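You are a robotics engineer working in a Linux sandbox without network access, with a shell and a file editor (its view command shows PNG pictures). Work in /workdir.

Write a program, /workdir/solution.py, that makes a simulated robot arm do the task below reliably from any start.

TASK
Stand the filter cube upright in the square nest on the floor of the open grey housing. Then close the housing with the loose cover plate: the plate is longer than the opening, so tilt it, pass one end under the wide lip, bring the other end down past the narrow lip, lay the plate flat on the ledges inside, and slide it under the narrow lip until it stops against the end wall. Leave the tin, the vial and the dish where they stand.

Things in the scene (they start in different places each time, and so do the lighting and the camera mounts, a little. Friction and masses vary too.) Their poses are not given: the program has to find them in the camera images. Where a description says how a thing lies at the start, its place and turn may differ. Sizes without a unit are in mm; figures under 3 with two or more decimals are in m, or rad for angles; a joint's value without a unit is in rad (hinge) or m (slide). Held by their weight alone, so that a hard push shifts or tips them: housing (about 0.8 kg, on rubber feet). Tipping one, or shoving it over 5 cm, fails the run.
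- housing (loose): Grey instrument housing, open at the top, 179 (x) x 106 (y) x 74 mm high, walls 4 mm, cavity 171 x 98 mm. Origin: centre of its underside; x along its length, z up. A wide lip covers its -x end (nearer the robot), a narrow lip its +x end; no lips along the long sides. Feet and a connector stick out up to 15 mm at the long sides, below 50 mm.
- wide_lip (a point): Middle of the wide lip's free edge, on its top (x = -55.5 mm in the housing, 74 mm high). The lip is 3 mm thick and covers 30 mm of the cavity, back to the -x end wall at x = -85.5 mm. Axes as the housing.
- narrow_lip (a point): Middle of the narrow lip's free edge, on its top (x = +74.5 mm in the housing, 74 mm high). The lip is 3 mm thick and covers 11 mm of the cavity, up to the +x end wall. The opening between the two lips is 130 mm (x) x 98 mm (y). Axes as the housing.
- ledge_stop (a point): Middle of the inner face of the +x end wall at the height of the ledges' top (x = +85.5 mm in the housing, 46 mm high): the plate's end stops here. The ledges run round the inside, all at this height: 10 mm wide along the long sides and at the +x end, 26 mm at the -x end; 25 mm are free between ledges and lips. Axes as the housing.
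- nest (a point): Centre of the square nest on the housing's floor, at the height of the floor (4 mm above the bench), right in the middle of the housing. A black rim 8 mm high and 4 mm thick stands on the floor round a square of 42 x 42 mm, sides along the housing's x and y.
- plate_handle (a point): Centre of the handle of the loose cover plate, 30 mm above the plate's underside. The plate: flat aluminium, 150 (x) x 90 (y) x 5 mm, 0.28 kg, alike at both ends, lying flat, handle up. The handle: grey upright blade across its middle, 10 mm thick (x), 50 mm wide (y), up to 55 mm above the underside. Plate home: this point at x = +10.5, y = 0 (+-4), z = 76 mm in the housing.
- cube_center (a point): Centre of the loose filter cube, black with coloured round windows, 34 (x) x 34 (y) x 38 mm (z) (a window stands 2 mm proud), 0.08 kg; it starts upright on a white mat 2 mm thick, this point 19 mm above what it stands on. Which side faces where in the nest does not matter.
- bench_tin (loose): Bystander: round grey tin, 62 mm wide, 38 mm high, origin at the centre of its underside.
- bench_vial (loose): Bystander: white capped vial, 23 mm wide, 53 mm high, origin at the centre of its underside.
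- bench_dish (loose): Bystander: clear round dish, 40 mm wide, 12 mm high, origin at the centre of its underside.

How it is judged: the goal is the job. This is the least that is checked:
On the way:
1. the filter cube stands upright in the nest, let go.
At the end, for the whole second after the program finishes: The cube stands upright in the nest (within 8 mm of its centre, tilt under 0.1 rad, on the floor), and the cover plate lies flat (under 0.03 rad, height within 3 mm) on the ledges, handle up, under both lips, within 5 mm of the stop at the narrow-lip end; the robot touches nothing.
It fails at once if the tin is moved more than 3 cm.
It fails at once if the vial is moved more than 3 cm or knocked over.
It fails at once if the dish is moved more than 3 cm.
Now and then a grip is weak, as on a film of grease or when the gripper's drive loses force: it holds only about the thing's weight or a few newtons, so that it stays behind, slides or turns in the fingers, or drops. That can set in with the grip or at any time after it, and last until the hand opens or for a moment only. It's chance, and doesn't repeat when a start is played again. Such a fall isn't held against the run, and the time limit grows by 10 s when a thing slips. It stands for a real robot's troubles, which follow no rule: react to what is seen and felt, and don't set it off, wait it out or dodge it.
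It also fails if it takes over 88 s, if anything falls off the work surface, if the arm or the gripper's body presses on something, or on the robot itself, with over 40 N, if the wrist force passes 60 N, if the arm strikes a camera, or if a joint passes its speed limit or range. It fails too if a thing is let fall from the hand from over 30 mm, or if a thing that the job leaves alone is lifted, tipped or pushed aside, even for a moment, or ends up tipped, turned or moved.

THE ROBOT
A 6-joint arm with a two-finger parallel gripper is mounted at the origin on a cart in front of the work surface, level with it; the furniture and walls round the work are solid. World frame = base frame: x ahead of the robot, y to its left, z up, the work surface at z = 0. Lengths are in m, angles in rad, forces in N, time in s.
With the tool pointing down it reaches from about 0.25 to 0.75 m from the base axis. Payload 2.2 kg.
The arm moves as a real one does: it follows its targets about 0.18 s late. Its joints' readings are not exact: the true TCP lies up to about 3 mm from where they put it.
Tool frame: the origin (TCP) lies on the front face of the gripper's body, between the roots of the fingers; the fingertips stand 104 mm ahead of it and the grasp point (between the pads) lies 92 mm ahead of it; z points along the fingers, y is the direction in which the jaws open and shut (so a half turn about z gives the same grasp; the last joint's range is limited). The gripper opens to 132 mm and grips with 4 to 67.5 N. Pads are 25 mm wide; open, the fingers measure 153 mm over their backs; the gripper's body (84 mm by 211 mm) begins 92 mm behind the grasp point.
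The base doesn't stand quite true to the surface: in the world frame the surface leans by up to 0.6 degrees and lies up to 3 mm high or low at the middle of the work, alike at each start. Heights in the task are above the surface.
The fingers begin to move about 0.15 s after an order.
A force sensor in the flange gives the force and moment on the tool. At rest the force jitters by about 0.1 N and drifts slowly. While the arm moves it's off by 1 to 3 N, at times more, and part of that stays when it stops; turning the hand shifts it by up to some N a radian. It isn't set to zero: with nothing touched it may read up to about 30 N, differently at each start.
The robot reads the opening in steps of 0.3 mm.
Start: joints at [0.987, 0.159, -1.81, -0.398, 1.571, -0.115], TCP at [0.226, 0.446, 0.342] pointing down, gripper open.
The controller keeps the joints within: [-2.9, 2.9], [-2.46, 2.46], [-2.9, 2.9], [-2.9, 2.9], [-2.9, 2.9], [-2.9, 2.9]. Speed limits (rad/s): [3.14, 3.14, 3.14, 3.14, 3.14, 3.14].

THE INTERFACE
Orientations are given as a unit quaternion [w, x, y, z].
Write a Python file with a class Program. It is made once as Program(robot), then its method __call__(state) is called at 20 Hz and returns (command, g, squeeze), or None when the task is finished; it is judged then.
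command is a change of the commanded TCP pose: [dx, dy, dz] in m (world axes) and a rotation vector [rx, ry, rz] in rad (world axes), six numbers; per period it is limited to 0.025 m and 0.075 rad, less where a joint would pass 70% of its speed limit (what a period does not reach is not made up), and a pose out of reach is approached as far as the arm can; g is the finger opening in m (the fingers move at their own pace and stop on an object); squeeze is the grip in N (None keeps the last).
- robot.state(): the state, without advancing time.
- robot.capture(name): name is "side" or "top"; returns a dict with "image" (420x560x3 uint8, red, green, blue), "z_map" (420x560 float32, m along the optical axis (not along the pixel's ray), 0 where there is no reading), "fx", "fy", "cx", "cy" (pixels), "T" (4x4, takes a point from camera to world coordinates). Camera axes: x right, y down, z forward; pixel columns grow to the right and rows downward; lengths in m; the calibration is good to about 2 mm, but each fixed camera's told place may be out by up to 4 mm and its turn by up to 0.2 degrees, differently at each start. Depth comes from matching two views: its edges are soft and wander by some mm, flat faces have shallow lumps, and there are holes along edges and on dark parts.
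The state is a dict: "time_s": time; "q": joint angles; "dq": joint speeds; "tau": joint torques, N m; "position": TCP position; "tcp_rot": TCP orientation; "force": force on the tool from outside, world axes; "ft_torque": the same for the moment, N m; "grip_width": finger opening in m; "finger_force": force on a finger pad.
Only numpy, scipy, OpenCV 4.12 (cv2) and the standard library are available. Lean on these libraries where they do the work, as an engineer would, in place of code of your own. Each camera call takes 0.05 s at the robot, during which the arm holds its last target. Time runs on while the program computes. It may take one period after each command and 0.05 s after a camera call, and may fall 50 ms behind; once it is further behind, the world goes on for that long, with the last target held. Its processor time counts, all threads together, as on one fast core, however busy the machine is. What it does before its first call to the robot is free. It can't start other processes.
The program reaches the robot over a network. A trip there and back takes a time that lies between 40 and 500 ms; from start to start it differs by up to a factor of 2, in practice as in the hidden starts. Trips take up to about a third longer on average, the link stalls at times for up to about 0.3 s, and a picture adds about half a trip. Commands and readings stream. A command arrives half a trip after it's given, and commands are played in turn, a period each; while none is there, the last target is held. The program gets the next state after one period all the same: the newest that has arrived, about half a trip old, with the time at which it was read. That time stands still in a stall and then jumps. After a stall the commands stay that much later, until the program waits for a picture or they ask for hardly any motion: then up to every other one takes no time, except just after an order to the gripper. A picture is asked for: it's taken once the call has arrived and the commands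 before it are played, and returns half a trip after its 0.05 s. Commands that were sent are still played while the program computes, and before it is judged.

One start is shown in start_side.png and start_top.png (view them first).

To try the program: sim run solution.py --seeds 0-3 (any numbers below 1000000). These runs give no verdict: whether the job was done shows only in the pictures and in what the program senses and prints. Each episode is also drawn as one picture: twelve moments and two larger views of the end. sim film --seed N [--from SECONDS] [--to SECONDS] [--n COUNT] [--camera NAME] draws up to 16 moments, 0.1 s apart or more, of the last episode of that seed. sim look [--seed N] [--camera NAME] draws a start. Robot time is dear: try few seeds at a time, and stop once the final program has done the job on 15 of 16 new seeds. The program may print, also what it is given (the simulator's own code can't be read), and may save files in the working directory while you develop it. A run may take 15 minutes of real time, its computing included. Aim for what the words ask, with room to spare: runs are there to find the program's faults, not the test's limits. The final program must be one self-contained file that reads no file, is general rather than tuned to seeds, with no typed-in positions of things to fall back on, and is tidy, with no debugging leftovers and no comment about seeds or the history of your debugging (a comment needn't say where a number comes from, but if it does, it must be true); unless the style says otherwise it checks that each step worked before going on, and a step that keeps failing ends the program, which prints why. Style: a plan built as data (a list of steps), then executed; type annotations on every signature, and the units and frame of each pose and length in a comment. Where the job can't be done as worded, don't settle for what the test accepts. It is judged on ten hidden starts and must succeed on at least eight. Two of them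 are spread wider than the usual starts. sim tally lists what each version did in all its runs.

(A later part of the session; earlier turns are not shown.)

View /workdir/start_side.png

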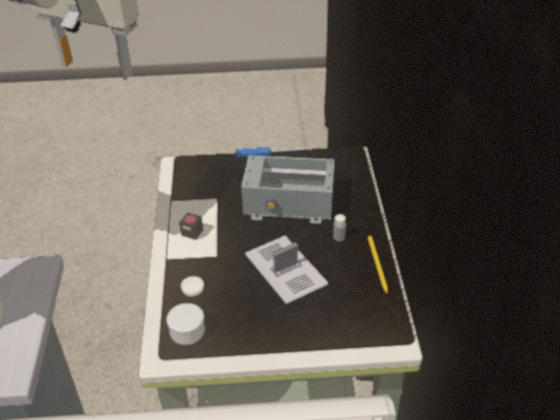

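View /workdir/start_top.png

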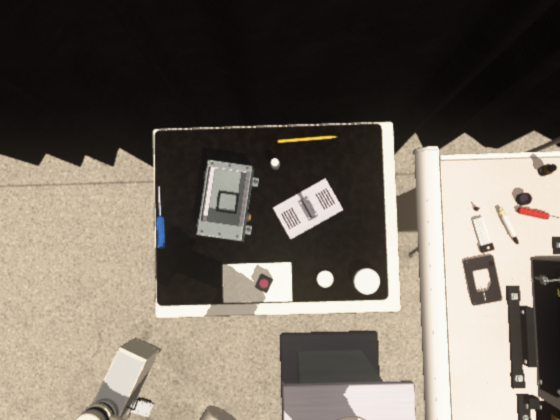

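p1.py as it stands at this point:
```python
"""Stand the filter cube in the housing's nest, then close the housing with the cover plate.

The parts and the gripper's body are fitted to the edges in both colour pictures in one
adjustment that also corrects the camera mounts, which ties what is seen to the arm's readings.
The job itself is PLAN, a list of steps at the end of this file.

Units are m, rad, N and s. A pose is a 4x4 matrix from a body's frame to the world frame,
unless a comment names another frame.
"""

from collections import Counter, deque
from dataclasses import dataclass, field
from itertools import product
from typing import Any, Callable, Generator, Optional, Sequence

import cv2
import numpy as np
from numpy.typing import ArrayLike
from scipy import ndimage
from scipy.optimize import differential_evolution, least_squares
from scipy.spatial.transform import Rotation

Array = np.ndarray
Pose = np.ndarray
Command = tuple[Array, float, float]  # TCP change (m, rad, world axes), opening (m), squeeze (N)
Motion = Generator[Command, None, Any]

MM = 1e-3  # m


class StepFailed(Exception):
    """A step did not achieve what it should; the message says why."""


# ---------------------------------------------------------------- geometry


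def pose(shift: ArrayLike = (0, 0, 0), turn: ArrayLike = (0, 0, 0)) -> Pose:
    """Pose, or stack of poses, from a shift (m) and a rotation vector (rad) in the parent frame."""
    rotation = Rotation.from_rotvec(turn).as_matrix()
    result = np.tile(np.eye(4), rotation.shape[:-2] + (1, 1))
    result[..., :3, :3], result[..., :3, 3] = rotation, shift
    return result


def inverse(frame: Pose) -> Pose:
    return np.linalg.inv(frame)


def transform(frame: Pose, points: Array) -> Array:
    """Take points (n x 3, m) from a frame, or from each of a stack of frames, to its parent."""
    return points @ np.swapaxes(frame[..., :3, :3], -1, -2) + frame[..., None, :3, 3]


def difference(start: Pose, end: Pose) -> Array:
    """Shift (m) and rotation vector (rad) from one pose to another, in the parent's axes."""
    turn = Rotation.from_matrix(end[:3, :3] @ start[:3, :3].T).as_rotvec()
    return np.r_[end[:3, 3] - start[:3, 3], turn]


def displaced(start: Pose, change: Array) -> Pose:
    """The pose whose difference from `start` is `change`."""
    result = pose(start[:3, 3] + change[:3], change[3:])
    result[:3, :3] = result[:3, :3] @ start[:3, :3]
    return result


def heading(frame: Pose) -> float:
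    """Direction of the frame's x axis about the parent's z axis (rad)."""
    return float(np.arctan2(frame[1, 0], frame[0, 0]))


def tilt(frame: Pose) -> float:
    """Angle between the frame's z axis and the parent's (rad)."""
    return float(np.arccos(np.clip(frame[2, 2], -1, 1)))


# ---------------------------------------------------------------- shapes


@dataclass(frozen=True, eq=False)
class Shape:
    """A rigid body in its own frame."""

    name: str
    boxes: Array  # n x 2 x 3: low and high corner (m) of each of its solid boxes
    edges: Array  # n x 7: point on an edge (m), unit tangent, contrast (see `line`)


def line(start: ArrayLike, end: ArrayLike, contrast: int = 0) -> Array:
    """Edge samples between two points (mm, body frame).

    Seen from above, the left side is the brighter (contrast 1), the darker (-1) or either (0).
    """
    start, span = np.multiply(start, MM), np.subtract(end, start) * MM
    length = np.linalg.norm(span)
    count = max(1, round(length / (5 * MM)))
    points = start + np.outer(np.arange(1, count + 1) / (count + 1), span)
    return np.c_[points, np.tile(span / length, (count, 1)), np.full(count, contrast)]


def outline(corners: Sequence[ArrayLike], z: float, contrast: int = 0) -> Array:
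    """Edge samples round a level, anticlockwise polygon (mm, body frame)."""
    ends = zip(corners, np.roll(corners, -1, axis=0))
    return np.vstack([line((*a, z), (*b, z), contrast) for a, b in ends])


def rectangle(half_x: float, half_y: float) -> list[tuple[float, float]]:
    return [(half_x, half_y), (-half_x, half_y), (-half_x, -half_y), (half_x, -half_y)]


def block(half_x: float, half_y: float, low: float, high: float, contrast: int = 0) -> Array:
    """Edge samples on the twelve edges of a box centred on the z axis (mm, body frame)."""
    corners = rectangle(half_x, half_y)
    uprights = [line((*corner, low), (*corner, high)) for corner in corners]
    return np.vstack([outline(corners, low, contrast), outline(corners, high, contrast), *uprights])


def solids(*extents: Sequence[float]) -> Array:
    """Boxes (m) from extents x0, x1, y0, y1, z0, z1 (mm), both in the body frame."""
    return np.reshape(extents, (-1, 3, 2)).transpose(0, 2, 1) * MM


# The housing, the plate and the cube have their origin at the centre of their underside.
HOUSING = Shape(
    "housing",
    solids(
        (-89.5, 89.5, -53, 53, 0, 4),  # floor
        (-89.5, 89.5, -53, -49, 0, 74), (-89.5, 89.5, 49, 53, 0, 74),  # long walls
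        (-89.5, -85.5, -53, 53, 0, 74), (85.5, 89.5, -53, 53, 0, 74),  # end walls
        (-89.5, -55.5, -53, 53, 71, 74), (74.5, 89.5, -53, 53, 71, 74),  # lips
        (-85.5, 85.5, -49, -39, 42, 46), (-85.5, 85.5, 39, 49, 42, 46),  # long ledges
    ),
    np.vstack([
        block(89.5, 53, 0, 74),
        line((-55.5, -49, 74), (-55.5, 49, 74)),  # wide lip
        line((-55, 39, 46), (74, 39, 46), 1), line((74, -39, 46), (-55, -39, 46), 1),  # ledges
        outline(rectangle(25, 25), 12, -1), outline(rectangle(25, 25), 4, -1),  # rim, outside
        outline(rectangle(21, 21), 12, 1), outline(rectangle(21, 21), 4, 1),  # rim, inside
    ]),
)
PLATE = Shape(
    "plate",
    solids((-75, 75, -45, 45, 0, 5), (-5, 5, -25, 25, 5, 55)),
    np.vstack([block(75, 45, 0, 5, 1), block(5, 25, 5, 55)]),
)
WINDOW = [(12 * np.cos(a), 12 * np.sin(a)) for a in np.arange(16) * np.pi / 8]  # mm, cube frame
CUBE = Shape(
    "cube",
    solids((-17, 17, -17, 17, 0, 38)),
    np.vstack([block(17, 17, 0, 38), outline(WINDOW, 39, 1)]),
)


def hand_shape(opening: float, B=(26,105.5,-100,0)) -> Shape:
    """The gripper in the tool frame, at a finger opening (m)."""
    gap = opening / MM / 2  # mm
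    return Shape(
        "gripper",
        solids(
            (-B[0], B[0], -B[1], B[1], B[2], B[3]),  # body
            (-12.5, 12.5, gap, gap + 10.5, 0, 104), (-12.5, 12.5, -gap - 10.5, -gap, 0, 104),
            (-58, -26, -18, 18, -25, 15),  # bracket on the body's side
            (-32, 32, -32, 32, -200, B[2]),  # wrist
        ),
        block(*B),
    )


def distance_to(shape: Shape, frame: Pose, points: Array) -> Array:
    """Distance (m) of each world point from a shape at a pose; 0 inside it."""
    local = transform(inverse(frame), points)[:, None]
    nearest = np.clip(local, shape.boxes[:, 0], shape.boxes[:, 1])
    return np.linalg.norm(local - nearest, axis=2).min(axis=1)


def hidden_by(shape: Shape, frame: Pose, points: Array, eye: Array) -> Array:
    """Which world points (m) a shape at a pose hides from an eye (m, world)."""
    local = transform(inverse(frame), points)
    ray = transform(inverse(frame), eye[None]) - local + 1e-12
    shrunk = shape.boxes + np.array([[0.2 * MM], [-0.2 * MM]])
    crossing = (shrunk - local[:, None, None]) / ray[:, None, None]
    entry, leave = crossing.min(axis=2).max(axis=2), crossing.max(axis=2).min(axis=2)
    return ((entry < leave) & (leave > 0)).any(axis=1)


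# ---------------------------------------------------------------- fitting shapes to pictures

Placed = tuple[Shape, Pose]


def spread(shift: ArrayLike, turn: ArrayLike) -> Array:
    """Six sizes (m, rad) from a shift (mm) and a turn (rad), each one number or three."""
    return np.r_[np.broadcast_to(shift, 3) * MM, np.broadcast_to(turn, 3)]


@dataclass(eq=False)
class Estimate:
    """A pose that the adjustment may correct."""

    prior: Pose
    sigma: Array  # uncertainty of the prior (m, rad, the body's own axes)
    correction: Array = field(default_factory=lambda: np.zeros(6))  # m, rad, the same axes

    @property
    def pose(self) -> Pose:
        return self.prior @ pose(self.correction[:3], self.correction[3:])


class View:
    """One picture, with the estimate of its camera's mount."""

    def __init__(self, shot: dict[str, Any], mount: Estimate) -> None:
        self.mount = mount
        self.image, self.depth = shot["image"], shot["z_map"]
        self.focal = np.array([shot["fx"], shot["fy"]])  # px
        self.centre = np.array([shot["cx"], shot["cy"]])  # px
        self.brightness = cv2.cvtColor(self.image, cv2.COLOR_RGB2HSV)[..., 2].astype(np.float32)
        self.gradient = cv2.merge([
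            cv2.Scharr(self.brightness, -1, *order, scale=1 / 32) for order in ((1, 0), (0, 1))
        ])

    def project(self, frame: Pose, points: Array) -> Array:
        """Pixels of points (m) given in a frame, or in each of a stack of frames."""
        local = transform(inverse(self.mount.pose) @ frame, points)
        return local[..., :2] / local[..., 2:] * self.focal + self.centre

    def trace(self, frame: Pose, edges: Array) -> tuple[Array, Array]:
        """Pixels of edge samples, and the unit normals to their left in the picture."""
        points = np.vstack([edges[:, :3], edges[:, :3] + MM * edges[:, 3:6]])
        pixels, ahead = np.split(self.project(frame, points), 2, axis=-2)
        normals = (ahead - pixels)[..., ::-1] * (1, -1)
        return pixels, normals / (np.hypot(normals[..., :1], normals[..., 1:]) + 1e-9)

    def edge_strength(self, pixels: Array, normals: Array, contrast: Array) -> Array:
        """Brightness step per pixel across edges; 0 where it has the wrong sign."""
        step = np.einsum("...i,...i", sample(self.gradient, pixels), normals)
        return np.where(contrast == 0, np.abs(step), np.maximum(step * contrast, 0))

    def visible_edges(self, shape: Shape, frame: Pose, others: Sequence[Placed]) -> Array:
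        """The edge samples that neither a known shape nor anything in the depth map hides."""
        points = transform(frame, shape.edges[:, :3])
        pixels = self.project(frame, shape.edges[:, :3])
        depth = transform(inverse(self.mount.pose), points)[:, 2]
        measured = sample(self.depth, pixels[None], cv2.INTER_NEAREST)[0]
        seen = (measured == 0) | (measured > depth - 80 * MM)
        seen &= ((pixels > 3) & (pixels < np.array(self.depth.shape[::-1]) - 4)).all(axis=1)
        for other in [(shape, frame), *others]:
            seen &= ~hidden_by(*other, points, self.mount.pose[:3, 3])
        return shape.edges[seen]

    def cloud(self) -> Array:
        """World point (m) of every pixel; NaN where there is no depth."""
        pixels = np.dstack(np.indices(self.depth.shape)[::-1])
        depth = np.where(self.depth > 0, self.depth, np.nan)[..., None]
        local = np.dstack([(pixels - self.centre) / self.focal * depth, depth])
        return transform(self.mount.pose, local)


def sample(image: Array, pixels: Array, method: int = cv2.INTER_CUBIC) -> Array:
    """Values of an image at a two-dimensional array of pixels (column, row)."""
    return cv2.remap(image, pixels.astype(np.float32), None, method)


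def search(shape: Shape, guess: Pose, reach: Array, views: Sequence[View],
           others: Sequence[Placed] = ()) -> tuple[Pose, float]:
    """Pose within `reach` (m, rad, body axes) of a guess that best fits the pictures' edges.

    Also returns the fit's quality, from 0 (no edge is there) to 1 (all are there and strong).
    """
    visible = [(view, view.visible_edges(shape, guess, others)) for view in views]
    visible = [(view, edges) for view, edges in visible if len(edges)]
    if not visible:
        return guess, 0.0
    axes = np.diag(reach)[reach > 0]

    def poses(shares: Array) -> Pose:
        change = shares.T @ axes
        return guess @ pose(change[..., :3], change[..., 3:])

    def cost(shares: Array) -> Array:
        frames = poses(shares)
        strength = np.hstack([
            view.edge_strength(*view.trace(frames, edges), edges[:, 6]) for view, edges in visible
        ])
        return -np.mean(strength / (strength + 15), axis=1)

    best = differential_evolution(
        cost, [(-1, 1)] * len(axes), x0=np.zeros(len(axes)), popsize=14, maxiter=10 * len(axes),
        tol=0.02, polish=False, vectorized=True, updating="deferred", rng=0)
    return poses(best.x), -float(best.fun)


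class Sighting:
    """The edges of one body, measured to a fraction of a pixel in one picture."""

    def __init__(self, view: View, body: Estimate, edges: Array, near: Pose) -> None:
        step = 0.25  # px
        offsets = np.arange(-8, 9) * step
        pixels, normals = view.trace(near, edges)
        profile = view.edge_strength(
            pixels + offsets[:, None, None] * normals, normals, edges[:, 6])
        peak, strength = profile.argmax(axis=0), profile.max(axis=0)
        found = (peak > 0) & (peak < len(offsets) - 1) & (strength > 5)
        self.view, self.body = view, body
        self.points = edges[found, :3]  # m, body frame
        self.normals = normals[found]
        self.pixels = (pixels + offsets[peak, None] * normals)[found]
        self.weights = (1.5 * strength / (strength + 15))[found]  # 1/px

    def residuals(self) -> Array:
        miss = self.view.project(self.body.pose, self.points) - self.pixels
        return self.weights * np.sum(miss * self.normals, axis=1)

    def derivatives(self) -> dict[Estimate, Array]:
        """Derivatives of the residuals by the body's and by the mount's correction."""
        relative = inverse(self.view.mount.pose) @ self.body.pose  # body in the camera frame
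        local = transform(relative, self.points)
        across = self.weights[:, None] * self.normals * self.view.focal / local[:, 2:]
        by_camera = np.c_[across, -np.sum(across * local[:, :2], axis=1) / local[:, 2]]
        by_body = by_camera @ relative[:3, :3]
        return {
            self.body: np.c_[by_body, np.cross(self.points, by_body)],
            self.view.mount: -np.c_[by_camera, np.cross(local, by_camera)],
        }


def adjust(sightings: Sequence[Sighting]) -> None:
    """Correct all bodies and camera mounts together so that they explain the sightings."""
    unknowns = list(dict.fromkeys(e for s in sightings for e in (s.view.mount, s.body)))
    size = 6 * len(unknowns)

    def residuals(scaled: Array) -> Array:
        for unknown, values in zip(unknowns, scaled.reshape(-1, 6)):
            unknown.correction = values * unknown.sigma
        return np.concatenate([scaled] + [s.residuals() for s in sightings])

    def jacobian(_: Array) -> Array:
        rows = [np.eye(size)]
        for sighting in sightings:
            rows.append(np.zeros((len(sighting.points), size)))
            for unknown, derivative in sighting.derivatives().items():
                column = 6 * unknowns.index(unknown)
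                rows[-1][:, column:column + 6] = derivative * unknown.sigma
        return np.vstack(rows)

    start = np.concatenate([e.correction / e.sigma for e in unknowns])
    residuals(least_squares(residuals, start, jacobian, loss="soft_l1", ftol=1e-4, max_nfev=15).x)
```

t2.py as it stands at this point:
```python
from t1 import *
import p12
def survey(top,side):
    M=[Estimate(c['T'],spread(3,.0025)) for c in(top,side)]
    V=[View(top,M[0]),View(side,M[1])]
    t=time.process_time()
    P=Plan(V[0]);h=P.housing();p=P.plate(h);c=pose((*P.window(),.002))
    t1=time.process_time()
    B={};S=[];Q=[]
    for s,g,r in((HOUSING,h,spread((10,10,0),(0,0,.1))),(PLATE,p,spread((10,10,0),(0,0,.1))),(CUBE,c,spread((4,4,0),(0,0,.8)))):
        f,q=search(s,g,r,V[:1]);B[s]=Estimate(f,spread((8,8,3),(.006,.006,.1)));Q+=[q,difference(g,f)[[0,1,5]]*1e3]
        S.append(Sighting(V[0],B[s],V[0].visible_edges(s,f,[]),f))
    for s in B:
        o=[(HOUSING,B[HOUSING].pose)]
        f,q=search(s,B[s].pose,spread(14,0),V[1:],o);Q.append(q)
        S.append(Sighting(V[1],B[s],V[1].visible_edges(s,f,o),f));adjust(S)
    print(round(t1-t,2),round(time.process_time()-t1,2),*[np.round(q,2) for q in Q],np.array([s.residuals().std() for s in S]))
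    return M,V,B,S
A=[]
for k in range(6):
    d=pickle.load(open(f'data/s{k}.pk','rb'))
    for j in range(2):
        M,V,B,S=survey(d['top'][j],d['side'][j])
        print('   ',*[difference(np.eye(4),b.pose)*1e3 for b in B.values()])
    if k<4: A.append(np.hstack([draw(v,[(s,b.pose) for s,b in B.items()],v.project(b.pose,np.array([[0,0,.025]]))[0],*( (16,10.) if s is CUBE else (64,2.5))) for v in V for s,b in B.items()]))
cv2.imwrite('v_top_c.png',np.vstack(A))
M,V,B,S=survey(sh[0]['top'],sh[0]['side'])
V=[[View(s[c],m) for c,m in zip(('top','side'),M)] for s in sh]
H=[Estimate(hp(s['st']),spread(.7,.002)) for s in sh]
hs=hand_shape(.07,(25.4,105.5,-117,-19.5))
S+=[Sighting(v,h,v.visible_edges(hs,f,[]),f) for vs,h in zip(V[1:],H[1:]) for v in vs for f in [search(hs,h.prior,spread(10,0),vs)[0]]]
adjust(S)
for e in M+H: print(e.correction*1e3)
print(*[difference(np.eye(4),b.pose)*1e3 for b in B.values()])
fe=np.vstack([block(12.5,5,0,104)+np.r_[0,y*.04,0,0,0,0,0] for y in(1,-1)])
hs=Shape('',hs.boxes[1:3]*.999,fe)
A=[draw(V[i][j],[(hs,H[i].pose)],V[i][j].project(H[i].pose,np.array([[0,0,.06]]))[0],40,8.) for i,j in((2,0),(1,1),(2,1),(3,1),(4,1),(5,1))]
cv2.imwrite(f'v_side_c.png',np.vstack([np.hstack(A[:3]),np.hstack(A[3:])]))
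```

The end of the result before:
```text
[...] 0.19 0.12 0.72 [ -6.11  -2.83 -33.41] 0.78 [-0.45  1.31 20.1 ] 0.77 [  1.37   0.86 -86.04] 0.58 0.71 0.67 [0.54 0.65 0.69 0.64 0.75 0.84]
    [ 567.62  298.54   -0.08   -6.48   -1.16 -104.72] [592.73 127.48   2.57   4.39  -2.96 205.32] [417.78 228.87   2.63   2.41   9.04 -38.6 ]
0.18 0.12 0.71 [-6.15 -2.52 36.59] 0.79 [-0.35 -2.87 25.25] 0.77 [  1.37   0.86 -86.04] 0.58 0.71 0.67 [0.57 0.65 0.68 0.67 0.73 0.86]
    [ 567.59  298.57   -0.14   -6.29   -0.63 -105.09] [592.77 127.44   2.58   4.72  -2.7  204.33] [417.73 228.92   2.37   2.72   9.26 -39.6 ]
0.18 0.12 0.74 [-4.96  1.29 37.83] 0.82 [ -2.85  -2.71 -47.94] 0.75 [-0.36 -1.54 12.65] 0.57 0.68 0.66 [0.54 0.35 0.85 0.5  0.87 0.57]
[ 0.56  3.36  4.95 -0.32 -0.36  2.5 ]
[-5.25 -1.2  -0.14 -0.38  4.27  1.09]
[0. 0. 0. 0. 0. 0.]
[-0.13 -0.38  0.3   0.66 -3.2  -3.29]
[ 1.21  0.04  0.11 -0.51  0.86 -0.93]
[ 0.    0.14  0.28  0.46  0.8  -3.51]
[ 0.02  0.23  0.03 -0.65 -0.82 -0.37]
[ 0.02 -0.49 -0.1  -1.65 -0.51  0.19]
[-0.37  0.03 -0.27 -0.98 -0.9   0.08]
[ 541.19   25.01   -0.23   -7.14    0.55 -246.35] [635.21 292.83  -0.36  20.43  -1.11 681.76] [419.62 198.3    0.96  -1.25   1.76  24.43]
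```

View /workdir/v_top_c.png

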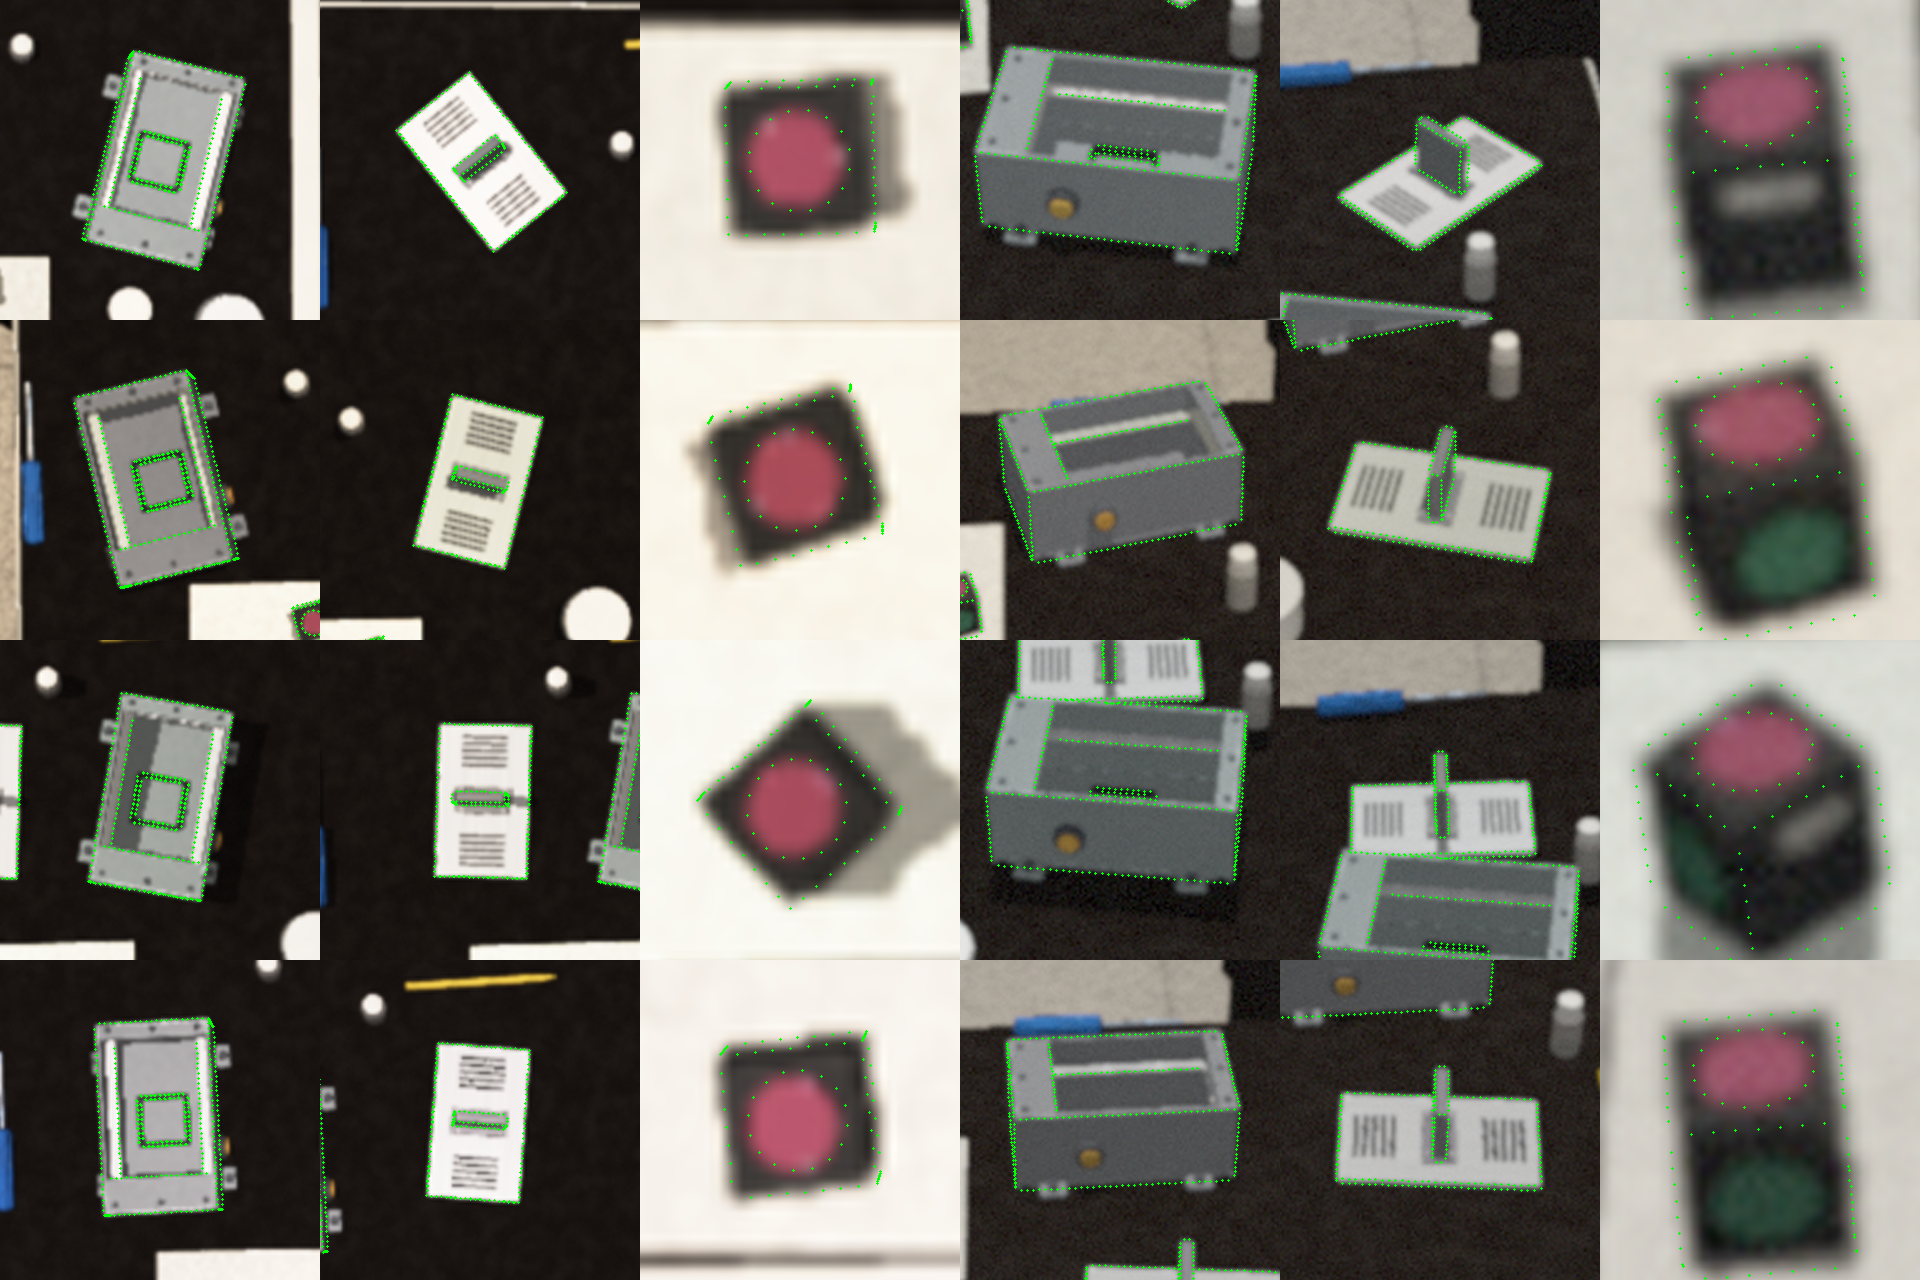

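```bash
cd /workdir; python3 - <<'E'
s=open('p1.py').read()
s=s.replace('''        self.brightness = cv2.cvtColor(self.image, cv2.COLOR_RGB2HSV)[..., 2].astype(np.float32)
        self.gradient = cv2.merge([
            cv2.Scharr(self.brightness, -1, *order, scale=1 / 32) for order in ((1, 0), (0, 1))
        ])
''','''        # Blur is symmetric in linear light; the scale takes the steps back to about grey levels.
        value = cv2.cvtColor(self.image, cv2.COLOR_RGB2HSV)[..., 2].astype(np.float32)
        scale = 32 * (cv2.blur(cv2.dilate(value, np.ones((7, 7))), (3, 3)) + 10) ** (GAMMA - 1)
        self.gradient = cv2.merge([
            cv2.Scharr(value ** GAMMA, -1, *order) / scale for order in ((1, 0), (0, 1))
        ])
''').replace("MM = 1e-3  # m\n","MM = 1e-3  # m\nGAMMA = 2.2  # of the colour pictures\n")
s=s.replace('''        for other in [(shape, frame), *others]:''','''        ray = shape.edges[:, :3] - (inverse(frame) @ self.mount.pose)[:3, 3]
        end_on = np.abs(np.sum(ray * shape.edges[:, 3:6], axis=1)) / np.linalg.norm(ray, axis=1)
        seen &= end_on < 0.9
        for other in [(shape, frame), *others]:''')
open('p1.py','w').write(s)
E
cat p1.py p2.py > p12.py
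cat > t3.py <<'E'
exec(open('t2.py').read().split('A=[]')[0].replace('    print(','    0 and print('))
for g in (1,1.6,2.2):
  p12.GAMMA=g;R=[];Z=[]
  for k in range(6):
    d=pickle.load(open(f'data/s{k}.pk','rb'))
    for j in range(3):
        M,V,B,S=survey(d['top'][j],d['side'][j])
        R.append([np.abs(s.residuals()).sum()/s.weights.sum() for s in S]);Z.append(np.concatenate([np.r_[b.pose[2,3],b.pose[:2,2]] for b in B.values()])*1e3)
  print(g,np.mean(R,0),'\n',np.mean(Z,0),'\n',np.std(Z,0))
E
OMP_NUM_THREADS=1 python3 t3.py;OMP_NUM_THREADS=1 python3 t2.py
```

View /workdir/v_side_c.png

```text
1 [0.3  0.25 0.35 0.46 0.52 0.65] 
 [  0.25   0.05   8.52   2.2   -1.05 -10.05   2.77   1.98  -2.03] 
 [0.94 2.53 3.4  0.49 5.92 4.65 0.48 3.51 1.84]
1.6 [0.32 0.25 0.43 0.39 0.48 0.54] 
 [-0.5  -0.52  9.29  0.58  0.87 -2.85  1.4   1.5  -1.09] 
 [1.1  4.02 6.25 0.47 4.71 2.48 0.73 1.59 2.09]
2.2 [0.36 0.25 0.49 0.35 0.47 0.48] 
 [-1.19 -1.06  9.19 -0.73  2.14  1.54  0.62  0.76 -0.38] 
 [1.09 4.35 7.74 0.43 3.52 2.3  0.89 1.03 1.75]
0.23 0.14 0.76 [ -4.99   1.08 -32.43] 0.85 [ -3.31  -2.86 -50.52] 0.78 [  0.13  -0.88 117.71] 0.62 0.71 0.73 [0.62 0.2  0.66 0.31 0.76 0.71]
    [ 545.09   25.73    0.9   -18.35    0.32 -240.35] [638.6  295.6   -0.99   0.53   0.93 686.9 ] [422.4  200.34  -0.7   -0.24   1.29  95.59]
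0.23 0.15 0.77 [-4.95  1.1  33.54] 0.85 [ -3.31  -2.86 -50.52] 0.78 [  0.13  -0.88 117.71] 0.62 0.71 0.73 [0.59 0.2  0.65 0.29 0.8  0.72]
    [ 545.1    25.63    0.99  -17.21    0.03 -241.17] [638.53 295.4   -0.85  -0.04   0.84 687.11] [422.44 200.15  -0.57  -0.18   1.03  97.87]
0.23 0.13 0.71 [ -5.79  -3.06 -56.6 ] 0.81 [ -1.01   0.97 -31.72] 0.81 [  0.64   0.06 245.95] 0.61 0.71 0.69 [0.47 0.7  0.78 0.51 0.72 0.7 ]
    [550.38 328.35  -1.7   -3.81   1.64 223.91] [ 581.64   74.89   -0.66    1.73    5.16 -271.38] [413.33 183.32   1.24  -1.11   0.68 265.48]
0.22 0.13 0.71 [-5.79 -3.02 13.37] 0.81 [-1.19  0.53 47.49] 0.81 [  0.64   0.06 245.95] 0.61 0.71 0.69 [0.47 0.7  0.79 0.48 0.71 0.78]
    [550.36 328.25  -1.74  -3.08   2.16 223.93] [ 581.64   74.83   -0.57    1.25    5.52 -271.58] [413.31 183.21   1.16  -1.04   0.68 254.51]
0.21 0.13 0.72 [-4.47  2.54 76.89] 0.82 [ -0.72   0.9  -19.53] 0.78 [ -0.09  -1.87 732.98] 0.59 0.72 0.59 [0.57 0.66 0.69 0.74 0.57 0.69]
    [ 590.56  104.39   -0.96   -6.74  -10.85 -201.65] [596.82 287.97  -1.05  -1.63   3.81 -51.25] [399.1  220.31   1.73   2.2   -0.67 682.4 ]
0.23 0.14 0.72 [-4.12  2.55  1.5 ] 0.82 [ -0.71  -2.45 -21.37] 0.78 [ -0.09  -1.87 732.98] 0.58 0.72 0.59 [0.59 0.64 0.7  0.73 0.6  0.59]
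    [ 590.59  104.21   -1.02   -6.32   -9.76 -202.34] [596.88 287.8   -1.21  -0.04   5.16 -51.38] [399.19 220.16   1.9    1.39  -1.06 678.98]
0.24 0.14 0.73 [ -3.69  -3.68 -25.04] 0.85 [-5.92  2.17 23.46] 0.82 [  0.82  -0.86 100.48] 0.62 0.73 0.73 [0.64 0.41 0.81 0.36 0.72 0.38]
    [579.45 290.13  -1.95 -25.55  -0.9   39.85] [616.15  83.95  -0.26  -3.78   5.86 -89.69] [390.63 211.86   0.53  -1.87  -0.49 115.55]
0.23 0.14 0.73 [  0.44  -3.9  -21.68] 0.85 [-5.74  2.29 19.01] 0.82 [  0.82  -0.86 100.48] 0.62 0.73 0.73 [0.63 0.4  0.81 0.35 0.73 0.39]
    [579.46 290.11  -2.02 -25.02  -1.09  41.38] [616.19  83.96  -0.28  -3.77   5.54 -90.09] [390.69 211.85   0.53  -1.72  -0.63 114.51]
0.24 0.16 0.78 [-2.64 -0.87 -2.72] 0.84 [-1.02 -4.68 34.79] 0.83 [   0.68   -0.6  -619.82] 0.64 0.71 0.62 [0.48 0.47 0.78 0.42 0.72 0.59]
    [ 577.74   83.59   -2.11   -1.27    2.86 -204.51] [  549.54   284.44    -1.47    -1.26    -6.75 -1184.98] [ 392.37  220.48   -0.55    2.49    2.8  -602.43]
0.25 0.15 0.78 [-2.59  3.23 -3.02] 0.84 [-1.15 -0.78 28.71] 0.83 [   0.45   -0.32 -608.9 ] 0.64 0.72 0.62 [0.48 0.43 0.79 0.46 0.71 0.58]
    [ 577.77   83.47   -1.79   -4.2     2.36 -204.5 ] [  549.55   284.41    -1.2     -2.23    -6.89 -1185.67] [ 392.28  220.6    -0.35    2.79    3.79 -603.17]
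0.24 0.13 0.75 [ -6.33  -2.81 -38.83] 0.84 [ 0.08  0.77 35.73] 0.83 [   1.58    0.36 -137.38] 0.64 0.73 0.68 [0.56 0.63 0.75 0.58 0.78 0.69]
    [ 567.84  301.82   -1.15   -3.79   -1.99 -107.29] [593.5  129.75  -0.16  -1.83   1.81 206.58] [ 417.6   231.24    1.23   -0.05    1.37 -100.44]
0.23 0.13 0.74 [-6.21 -2.86 32.78] 0.85 [-0.01 -2.8  33.71] 0.83 [   1.58    0.36 -137.38] 0.64 0.73 0.68 [0.57 0.65 0.75 0.58 0.77 0.69]
    [ 567.89  301.65   -0.96   -3.53   -2.   -107.39] [593.53 129.67  -0.1   -1.88   1.76 207.27] [ 417.64  231.14    1.21    0.16    1.59 -102.44]
0.21 0.15 0.77 [-4.95  1.1  33.54] 0.84 [ -3.31  -2.86 -50.52] 0.78 [  0.13  -0.88 117.71] 0.62 0.71 0.73 [0.6  0.2  0.66 0.27 0.78 0.71]
[-0.43  2.11 -0.61 -0.88  0.44  1.86]
[-5.57 -0.21 -4.85 -0.23  5.03  1.76]
[0. 0. 0. 0. 0. 0.]
[-0.42 -0.48  0.1   0.37 -4.63 -1.53]
[ 0.87 -0.1  -0.02 -0.91  1.91 -1.49]
[ 0.19  0.23  0.32  0.85 -0.05 -4.22]
[ 0.08  0.15 -0.11 -0.45 -2.25 -0.  ]
[-0.26 -0.44 -0.   -1.7  -1.08 -0.24]
[-0.43  0.1   0.07 -0.51 -1.92 -0.24]
[ 541.54   24.01   -0.14  -16.99    0.1  -245.81] [636.12 293.44  -1.84   0.93   0.76 682.54] [419.35 199.24  -2.18  -0.14   1.09  93.84]
```

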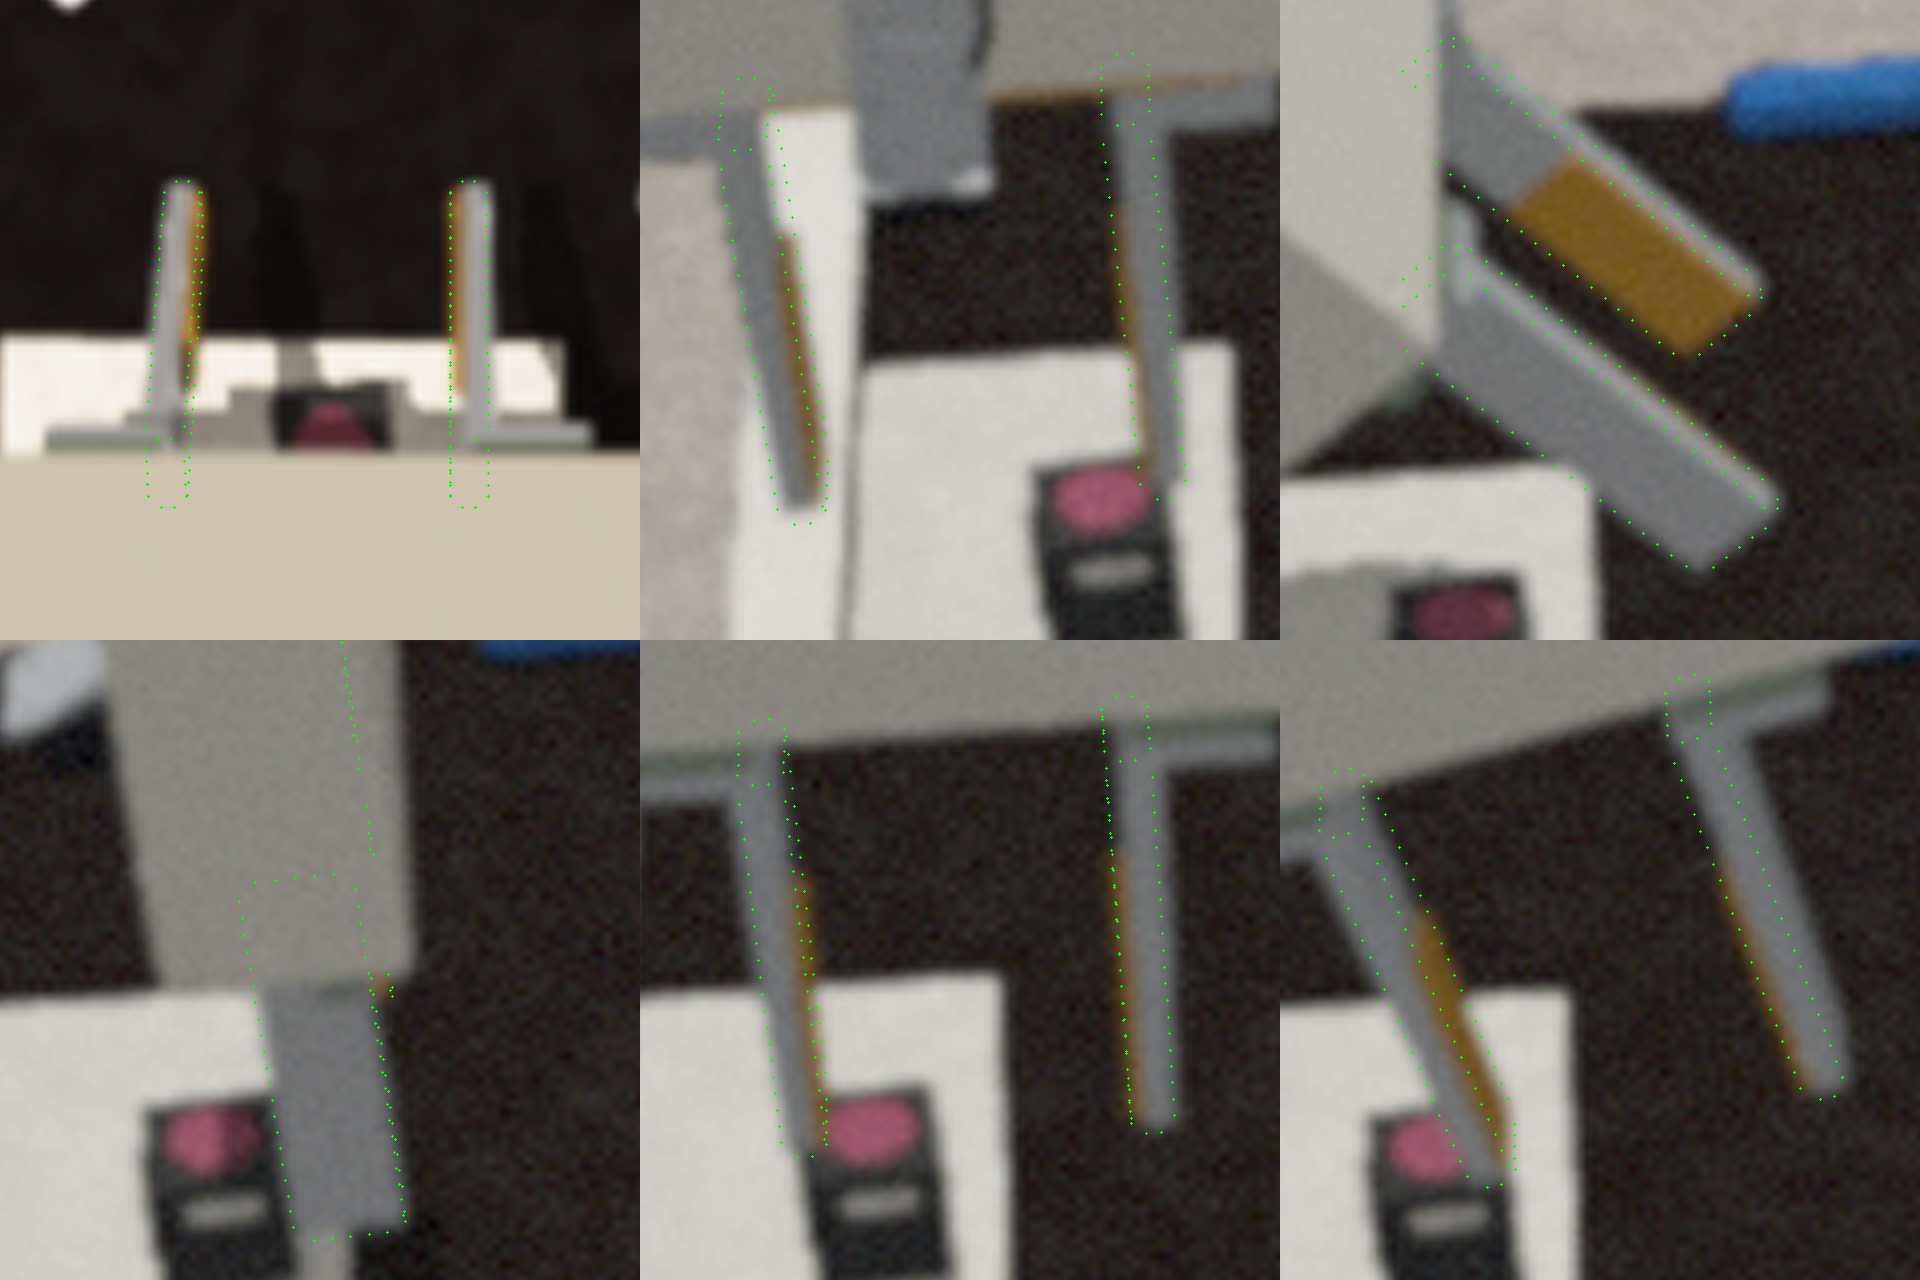

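```bash
cd /workdir; python3 - <<'E'
s=open('p1.py').read()
a=s.index("        # Blur is symm");b=s.index("    def project")
s=s[:a]+'''        self.brightness = cv2.cvtColor(self.image, cv2.COLOR_RGB2HSV)[..., 2].astype(np.float32)
        self.gradient = cv2.merge([
            cv2.Scharr(self.brightness, -1, *order, scale=1 / 32) for order in ((1, 0), (0, 1))
        ])

'''+s[b:]
s=s.replace("GAMMA = 2.2  # of the colour pictures\n","BLEED = 0.6  # px by which blur moves a black-and-white edge towards its dark side\n")
s=s.replace('''        self.view, self.body = view, body
''','''        pixels = pixels + offsets[peak, None] * normals
        left, right = sample(view.brightness, np.array([pixels + 1.5 * normals, pixels - 1.5 * normals]), cv2.INTER_LINEAR)
        pixels += (BLEED * (left - right) / (left + right + 1))[:, None] * normals
        self.view, self.body = view, body
''').replace("(pixels + offsets[peak, None] * normals)[found]","pixels[found]")
open('p1.py','w').write(s)
E
cat p1.py p2.py > p12.py; sed -i 's/(1,1.6,2.2)/(0,.3,.6,.8,1.)/;s/p12.GAMMA/p12.BLEED/' t3.py; OMP_NUM_THREADS=1 python3 t3.py
cat > t4.py <<'E'
exec(open('t2.py').read().split('A=[]')[0].replace('    print(','    0 and print(').replace('.006,.006','.001,.001'))
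from collections import defaultdict
D=defaultdict(list)
def acc(name,shape,s,j):
    r=s.residuals()/s.weights; G=defaultdict(list)
    for p,x in zip(s.points,r):
        e=shape.edges[np.abs(shape.edges[:,:3]-p).sum(1).argmin()]
        key=tuple('*' if abs(t)>.999 else float(round(c*1e3,1)) for c,t in zip(p,e[3:6]))
        G[key if '*' in key else 'win'].append(x)
    for key in G: D[name,j,str(key)].append(np.median(G[key]))
for k in range(6):
    d=pickle.load(open(f'data/s{k}.pk','rb'))
    M,V,B,S=survey(d['top'][0],d['side'][0])
    for i,s in enumerate(S): shp=list(B)[i%3]; acc(shp.name,shp,s,i//3)
M,V,B,S=survey(sh[0]['top'],sh[0]['side'])
V=[[View(s[c],m) for c,m in zip(('top','side'),M)] for s in sh]
H=[Estimate(hp(s['st']),spread(.7,.002)) for s in sh]
hs=hand_shape(.07,(25.4,105.5,-117,-19.5))
S2=[Sighting(v,h,v.visible_edges(hs,f,[]),f) for vs,h in zip(V[1:],H[1:]) for v in vs for f in [search(hs,h.prior,spread(10,0),vs)[0]]]
adjust(S+S2)
print(*[difference(np.eye(4),b.pose)*1e3 for b in B.values()])
for i,s in enumerate(S2): acc('hand',hs,s,i%2)
for k in sorted(D): print(k,np.array(D[k]))
E
OMP_NUM_THREADS=1 python3 t4.py
```

```text
0 [0.3  0.25 0.35 0.46 0.52 0.65] 
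 [  0.25   0.05   8.52   2.2   -1.05 -10.05   2.77   1.98  -2.03] 
 [0.94 2.53 3.4  0.49 5.92 4.65 0.48 3.51 1.84]
0.3 [0.34 0.23 0.42 0.43 0.5  0.57] 
 [-0.82 -0.13  7.9   0.49  0.01 -5.7   1.61  0.86 -1.24] 
 [1.1  2.67 3.34 0.61 4.92 3.76 0.53 2.81 1.78]
0.6 [0.41 0.26 0.52 0.41 0.48 0.51] 
 [-1.69 -0.34  7.1  -0.96  0.37 -2.16  0.63 -0.14 -0.64] 
 [1.02 2.83 3.45 0.92 4.02 3.05 0.66 1.99 1.81]
0.8 [0.46 0.31 0.61 0.39 0.47 0.49] 
 [-2.03 -0.53  6.47 -1.68  0.85 -0.1   0.17 -0.56 -0.2 ] 
 [1.11 2.96 3.57 1.18 4.22 3.15 0.76 1.65 1.93]
1.0 [0.51 0.35 0.7  0.38 0.47 0.46] 
 [-2.25 -0.68  5.84 -2.3   1.29  1.97 -0.21 -0.85  0.14] 
 [1.19 3.07 3.68 1.48 4.43 3.1  0.8  1.43 1.99]
[ 541.67   24.54   -0.6    -1.16    0.15 -245.49] [636.53 293.9   -2.33   0.19  -0.04 681.75] [419.61 199.23  -0.88  -0.01  -0.    86.11]
('cube', 0, "('*', -17.0, 0.0)") [ 0.28  0.5  -0.05  0.23  0.18]
('cube', 0, "('*', -17.0, 38.0)") [0.44 0.77 0.93 0.89 0.6  0.68]
('cube', 0, "('*', 17.0, 0.0)") [0.63]
('cube', 0, "('*', 17.0, 38.0)") [0.23 0.72 0.48 0.69 0.57 1.04]
('cube', 0, "(-17.0, '*', 38.0)") [0.6  0.13 0.83 0.54 0.25 0.47]
('cube', 0, "(17.0, '*', 0.0)") [ 0.2   0.06  0.09 -0.09 -0.07  0.01]
('cube', 0, "(17.0, '*', 38.0)") [0.7  0.65 0.06 0.85 1.18 0.61]
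('cube', 0, 'win') [-0.56 -0.42 -0.51 -0.57 -0.61 -0.57]
('cube', 1, "('*', -17.0, 0.0)") [-0.99 -0.78 -0.86 -0.33 -0.42 -1.01]
('cube', 1, "('*', -17.0, 38.0)") [ 1.43 -0.29  1.98 -0.4   0.08 -0.66]
('cube', 1, "('*', 17.0, 38.0)") [ 0.23 -0.3  -0.12 -0.09 -0.45 -0.6 ]
('cube', 1, "(-17.0, '*', 0.0)") [-0.11 -0.31 -0.89 -0.35]
('cube', 1, "(-17.0, '*', 38.0)") [ 0.31  0.69  1.49 -0.22 -0.24 -0.22]
('cube', 1, "(-17.0, -17.0, '*')") [-0.09 -0.68 -0.64  0.33  0.52 -0.1 ]
('cube', 1, "(-17.0, 17.0, '*')") [-0.31  0.41  0.85  0.22]
('cube', 1, "(17.0, '*', 0.0)") [-0.19 -0.89 -0.46]
('cube', 1, "(17.0, '*', 38.0)") [-0.12 -0.28 -0.16 -0.43  0.63  1.27]
('cube', 1, "(17.0, -17.0, '*')") [-0.03 -0.01 -0.44 -0.3   1.19  0.51]
('cube', 1, "(17.0, 17.0, '*')") [-0.41 -0.93 -0.49]
('cube', 1, 'win') [-0.53 -0.36 -0.49 -0.67 -0.46 -0.41]
('hand', 0, "('*', -105.5, -117.0)") [-0.24  0.2  -0.22 -0.11 -0.37  0.09]
('hand', 0, "('*', -105.5, -19.5)") [-0.01]
('hand', 0, "('*', 105.5, -117.0)") [ 0.04  0.2  -0.05  0.52 -0.1  -0.5 ]
('hand', 0, "(-25.4, '*', -117.0)") [-0.05  1.52 -0.07  0.08  0.04  0.05]
('hand', 0, "(25.4, '*', -117.0)") [-0.43  0.68 -0.05 -0.2  -0.2  -0.15]
('hand', 0, "(25.4, '*', -19.5)") [0.49 0.05 0.34 0.28 0.2  0.39]
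('hand', 0, "(25.4, -105.5, '*')") [0.1]
('hand', 0, "(25.4, 105.5, '*')") [-0.12]
('hand', 1, "('*', -105.5, -117.0)") [-0.08  0.32  0.31  0.18  0.17]
('hand', 1, "('*', -105.5, -19.5)") [-0.]
('hand', 1, "('*', 105.5, -117.0)") [ 0.22 -0.52 -0.23 -0.4   0.3   0.43]
('hand', 1, "('*', 105.5, -19.5)") [-0.19 -0.02  0.4 ]
('hand', 1, "(-25.4, '*', -117.0)") [-0.23 -0.1   0.03  0.28  0.26  0.72]
('hand', 1, "(-25.4, '*', -19.5)") [0.3]
('hand', 1, "(-25.4, -105.5, '*')") [-0.15  0.08]
('hand', 1, "(-25.4, 105.5, '*')") [-0.02 -0.59  0.36]
('hand', 1, "(25.4, '*', -117.0)") [ 0.12  0.67 -0.13 -0.09  0.15 -0.18]
('hand', 1, "(25.4, '*', -19.5)") [-0.25  0.05  0.14  0.13  0.17]
('hand', 1, "(25.4, -105.5, '*')") [ 0.79 -0.35 -0.03 -0.39 -0.29]
('hand', 1, "(25.4, 105.5, '*')") [-0.24 -0.24 -0.74  0.11  0.09  0.18]
('housing', 0, "('*', -21.0, 12.0)") [-0.72 -0.37 -0.46 -0.1  -0.7  -0.41]
('housing', 0, "('*', -21.0, 4.0)") [-0.27 -0.76 -0.21 -0.35 -0.46 -0.66]
('housing', 0, "('*', -25.0, 12.0)") [0.36 0.69 1.35 1.09 0.46 0.77]
('housing', 0, "('*', -25.0, 4.0)") [0.73 0.36 1.46 0.83 0.59 0.49]
('housing', 0, "('*', -39.0, 46.0)") [ 0.26 -0.21 -0.21 -0.29 -0.39 -0.42]
('housing', 0, "('*', -53.0, 0.0)") [ 0.89 -1.85  0.07]
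('housing', 0, "('*', -53.0, 74.0)") [-0.21  0.03 -0.2  -0.38 -0.03 -0.22]
('housing', 0, "('*', 21.0, 12.0)") [-0.44 -0.8  -0.43 -1.2  -0.33 -0.87]
('housing', 0, "('*', 21.0, 4.0)") [-0.66 -0.31 -0.41 -0.72 -0.51 -0.4 ]
('housing', 0, "('*', 25.0, 12.0)") [0.72 0.42 0.51 0.2  0.6  0.27]
('housing', 0, "('*', 25.0, 4.0)") [0.4  0.91 0.52 0.46 0.41 0.77]
('housing', 0, "('*', 39.0, 46.0)") [-0.16 -0.27 -0.38 -0.   -0.52 -0.23]
('housing', 0, "('*', 53.0, 0.0)") [-1.44 -0.15]
('housing', 0, "('*', 53.0, 74.0)") [ 0.31 -0.03 -0.04 -0.1  -0.16  0.02]
('housing', 0, "(-21.0, '*', 12.0)") [-0.39 -0.44 -0.43 -0.5  -0.39 -0.54]
('housing', 0, "(-21.0, '*', 4.0)") [-0.63 -0.56 -0.58 -0.63 -0.38 -0.66]
('housing', 0, "(-25.0, '*', 12.0)") [0.52 0.6  0.7  0.6  0.69 0.48]
('housing', 0, "(-25.0, '*', 4.0)") [0.5  0.46 0.5  0.43 0.54 0.44]
('housing', 0, "(-55.5, '*', 74.0)") [-0.65 -0.47 -0.45 -0.46 -0.49 -0.44]
('housing', 0, "(-89.5, '*', 0.0)") [-0.34 -0.11]
('housing', 0, "(-89.5, '*', 74.0)") [-0.05 -0.05  0.15 -0.05 -0.1  -0.22]
('housing', 0, "(21.0, '*', 12.0)") [-0.7  -0.99 -0.64 -0.78 -0.65 -0.58]
('housing', 0, "(21.0, '*', 4.0)") [-0.46 -0.74 -0.39 -0.53 -0.39 -0.37]
('housing', 0, "(25.0, '*', 12.0)") [0.45 0.28 0.52 0.43 0.35 0.54]
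('housing', 0, "(25.0, '*', 4.0)") [0.71 0.53 0.77 0.66 0.69 0.79]
('housing', 0, "(89.5, '*', 74.0)") [-0.06  0.06 -0.16 -0.05 -0.08 -0.12]
('housing', 1, "('*', -53.0, 0.0)") [-0.56 -0.77 -0.67 -0.72 -0.61 -0.88]
('housing', 1, "('*', -53.0, 74.0)") [-0.04 -0.18 -0.01  0.2   0.05 -0.04]
('housing', 1, "('*', 21.0, 12.0)") [-1.86]
('housing', 1, "('*', 25.0, 12.0)") [-0.07  0.29 -0.39]
('housing', 1, "('*', 39.0, 46.0)") [0.39 0.51 0.91 0.4  0.31 0.5 ]
('housing', 1, "('*', 53.0, 74.0)") [-0.59  0.17  0.36  0.43  0.59]
('housing', 1, "(-21.0, '*', 12.0)") [-1.25 -1.43]
('housing', 1, "(-25.0, '*', 12.0)") [-0.19 -0.18 -0.3 ]
('housing', 1, "(-55.5, '*', 74.0)") [ 0.13 -0.05  0.16 -0.07  0.05]
('housing', 1, "(-89.5, '*', 0.0)") [-0.39  0.2 ]
('housing', 1, "(-89.5, '*', 74.0)") [0.25 0.07 0.32 0.34 0.27]
('housing', 1, "(-89.5, -53.0, '*')") [ 0.14 -0.16  0.03 -0.88  0.07  0.12]
('housing', 1, "(21.0, '*', 12.0)") [ 0.05 -0.63]
('housing', 1, "(25.0, '*', 12.0)") [0.19 0.5  0.16]
('housing', 1, "(89.5, '*', 0.0)") [-0.29 -0.01]
('housing', 1, "(89.5, '*', 74.0)") [0.33 0.17 0.17 0.31 0.38]
('housing', 1, "(89.5, -53.0, '*')") [ 0.61 -0.06  0.14 -0.12  0.16 -0.22]
('housing', 1, "(89.5, 53.0, '*')") [-0.1   0.14]
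('plate', 0, "('*', -25.0, 5.0)") [1.41 1.06]
('plate', 0, "('*', -25.0, 55.0)") [ 0.89  0.12 -0.29  0.63  2.    0.37]
('plate', 0, "('*', -45.0, 0.0)") [-0.02 -0.24 -0.19]
('plate', 0, "('*', -45.0, 5.0)") [-0.03 -0.21 -0.07 -0.28  0.04 -0.18]
('plate', 0, "('*', 25.0, 5.0)") [1.49 0.51 1.28]
('plate', 0, "('*', 25.0, 55.0)") [ 0.43  1.95 -0.18  1.17  0.24  2.13]
('plate', 0, "('*', 45.0, 0.0)") [ 0.05 -0.25 -0.19 -0.1 ]
('plate', 0, "('*', 45.0, 5.0)") [ 0.02 -0.22 -0.26 -0.17 -0.13 -0.11]
('plate', 0, "(-5.0, '*', 5.0)") [ 0.6  -1.76  0.38  0.24  0.49]
('plate', 0, "(-5.0, '*', 55.0)") [-0.38 -0.26  1.56 -0.65  1.13 -0.32]
('plate', 0, "(-75.0, '*', 0.0)") [-0.02  0.17 -0.07 -0.09 -0.03]
('plate', 0, "(-75.0, '*', 5.0)") [ 0.12  0.18 -0.04 -0.07 -0.29  0.  ]
('plate', 0, "(5.0, '*', 5.0)") [-1.84]
('plate', 0, "(5.0, '*', 55.0)") [ 0.06  1.44  1.59  1.09 -0.35  1.27]
('plate', 0, "(75.0, '*', 0.0)") [0.15]
('plate', 0, "(75.0, '*', 5.0)") [-0.09 -0.42 -0.07 -0.13  0.16 -0.25]
('plate', 1, "('*', -25.0, 5.0)") [1.61 0.7  0.63 0.9  0.76 0.75]
('plate', 1, "('*', -25.0, 55.0)") [-0.71  0.25  0.27  0.31  0.14]
('plate', 1, "('*', -45.0, 0.0)") [-0.72 -0.81 -1.   -1.06 -0.37 -0.91]
('plate', 1, "('*', -45.0, 5.0)") [0.79 1.09 0.73 0.89 0.47 0.84]
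('plate', 1, "('*', 25.0, 55.0)") [-0.13 -0.33 -0.32 -0.33 -0.03 -0.2 ]
('plate', 1, "('*', 45.0, 5.0)") [ 0.3   0.25  0.15 -0.03  0.23  0.  ]
('plate', 1, "(-5.0, '*', 5.0)") [-0.06 -0.23 -0.58]
('plate', 1, "(-5.0, '*', 55.0)") [ 0.24 -0.17  0.01 -0.04  0.41  0.01]
('plate', 1, "(-5.0, -25.0, '*')") [ 2.44 -0.74 -0.41 -0.29  0.66 -0.76]
('plate', 1, "(-5.0, 25.0, '*')") [0.62 0.19 0.26 0.6 ]
('plate', 1, "(-75.0, '*', 0.0)") [-0.6   0.3   0.03]
('plate', 1, "(-75.0, '*', 5.0)") [1.1  0.19 0.16 0.19 0.02 0.54]
('plate', 1, "(-75.0, -45.0, '*')") [ 0.21  0.39  0.56 -0.4 ]
('plate', 1, "(-75.0, 45.0, '*')") [ 0.41 -0.36  0.14  0.31]
('plate', 1, "(5.0, '*', 5.0)") [-0.28  0.06 -0.79]
('plate', 1, "(5.0, '*', 55.0)") [-0.45  0.04 -0.13 -0.02  0.54 -0.11]
('plate', 1, "(5.0, -25.0, '*')") [-0.65  1.15 -0.13  0.47 -1.24 -0.38]
('plate', 1, "(5.0, 25.0, '*')") [-0.54 -0.1  -0.48]
('plate', 1, "(75.0, '*', 0.0)") [ 0.11 -0.48]
('plate', 1, "(75.0, '*', 5.0)") [0.09 0.37 0.27 0.06 1.26 0.17]
('plate', 1, "(75.0, -45.0, '*')") [-0.78  0.48 -0.02 -0.32 -0.08]
('plate', 1, "(75.0, 45.0, '*')") [-0.14 -0.14]
```

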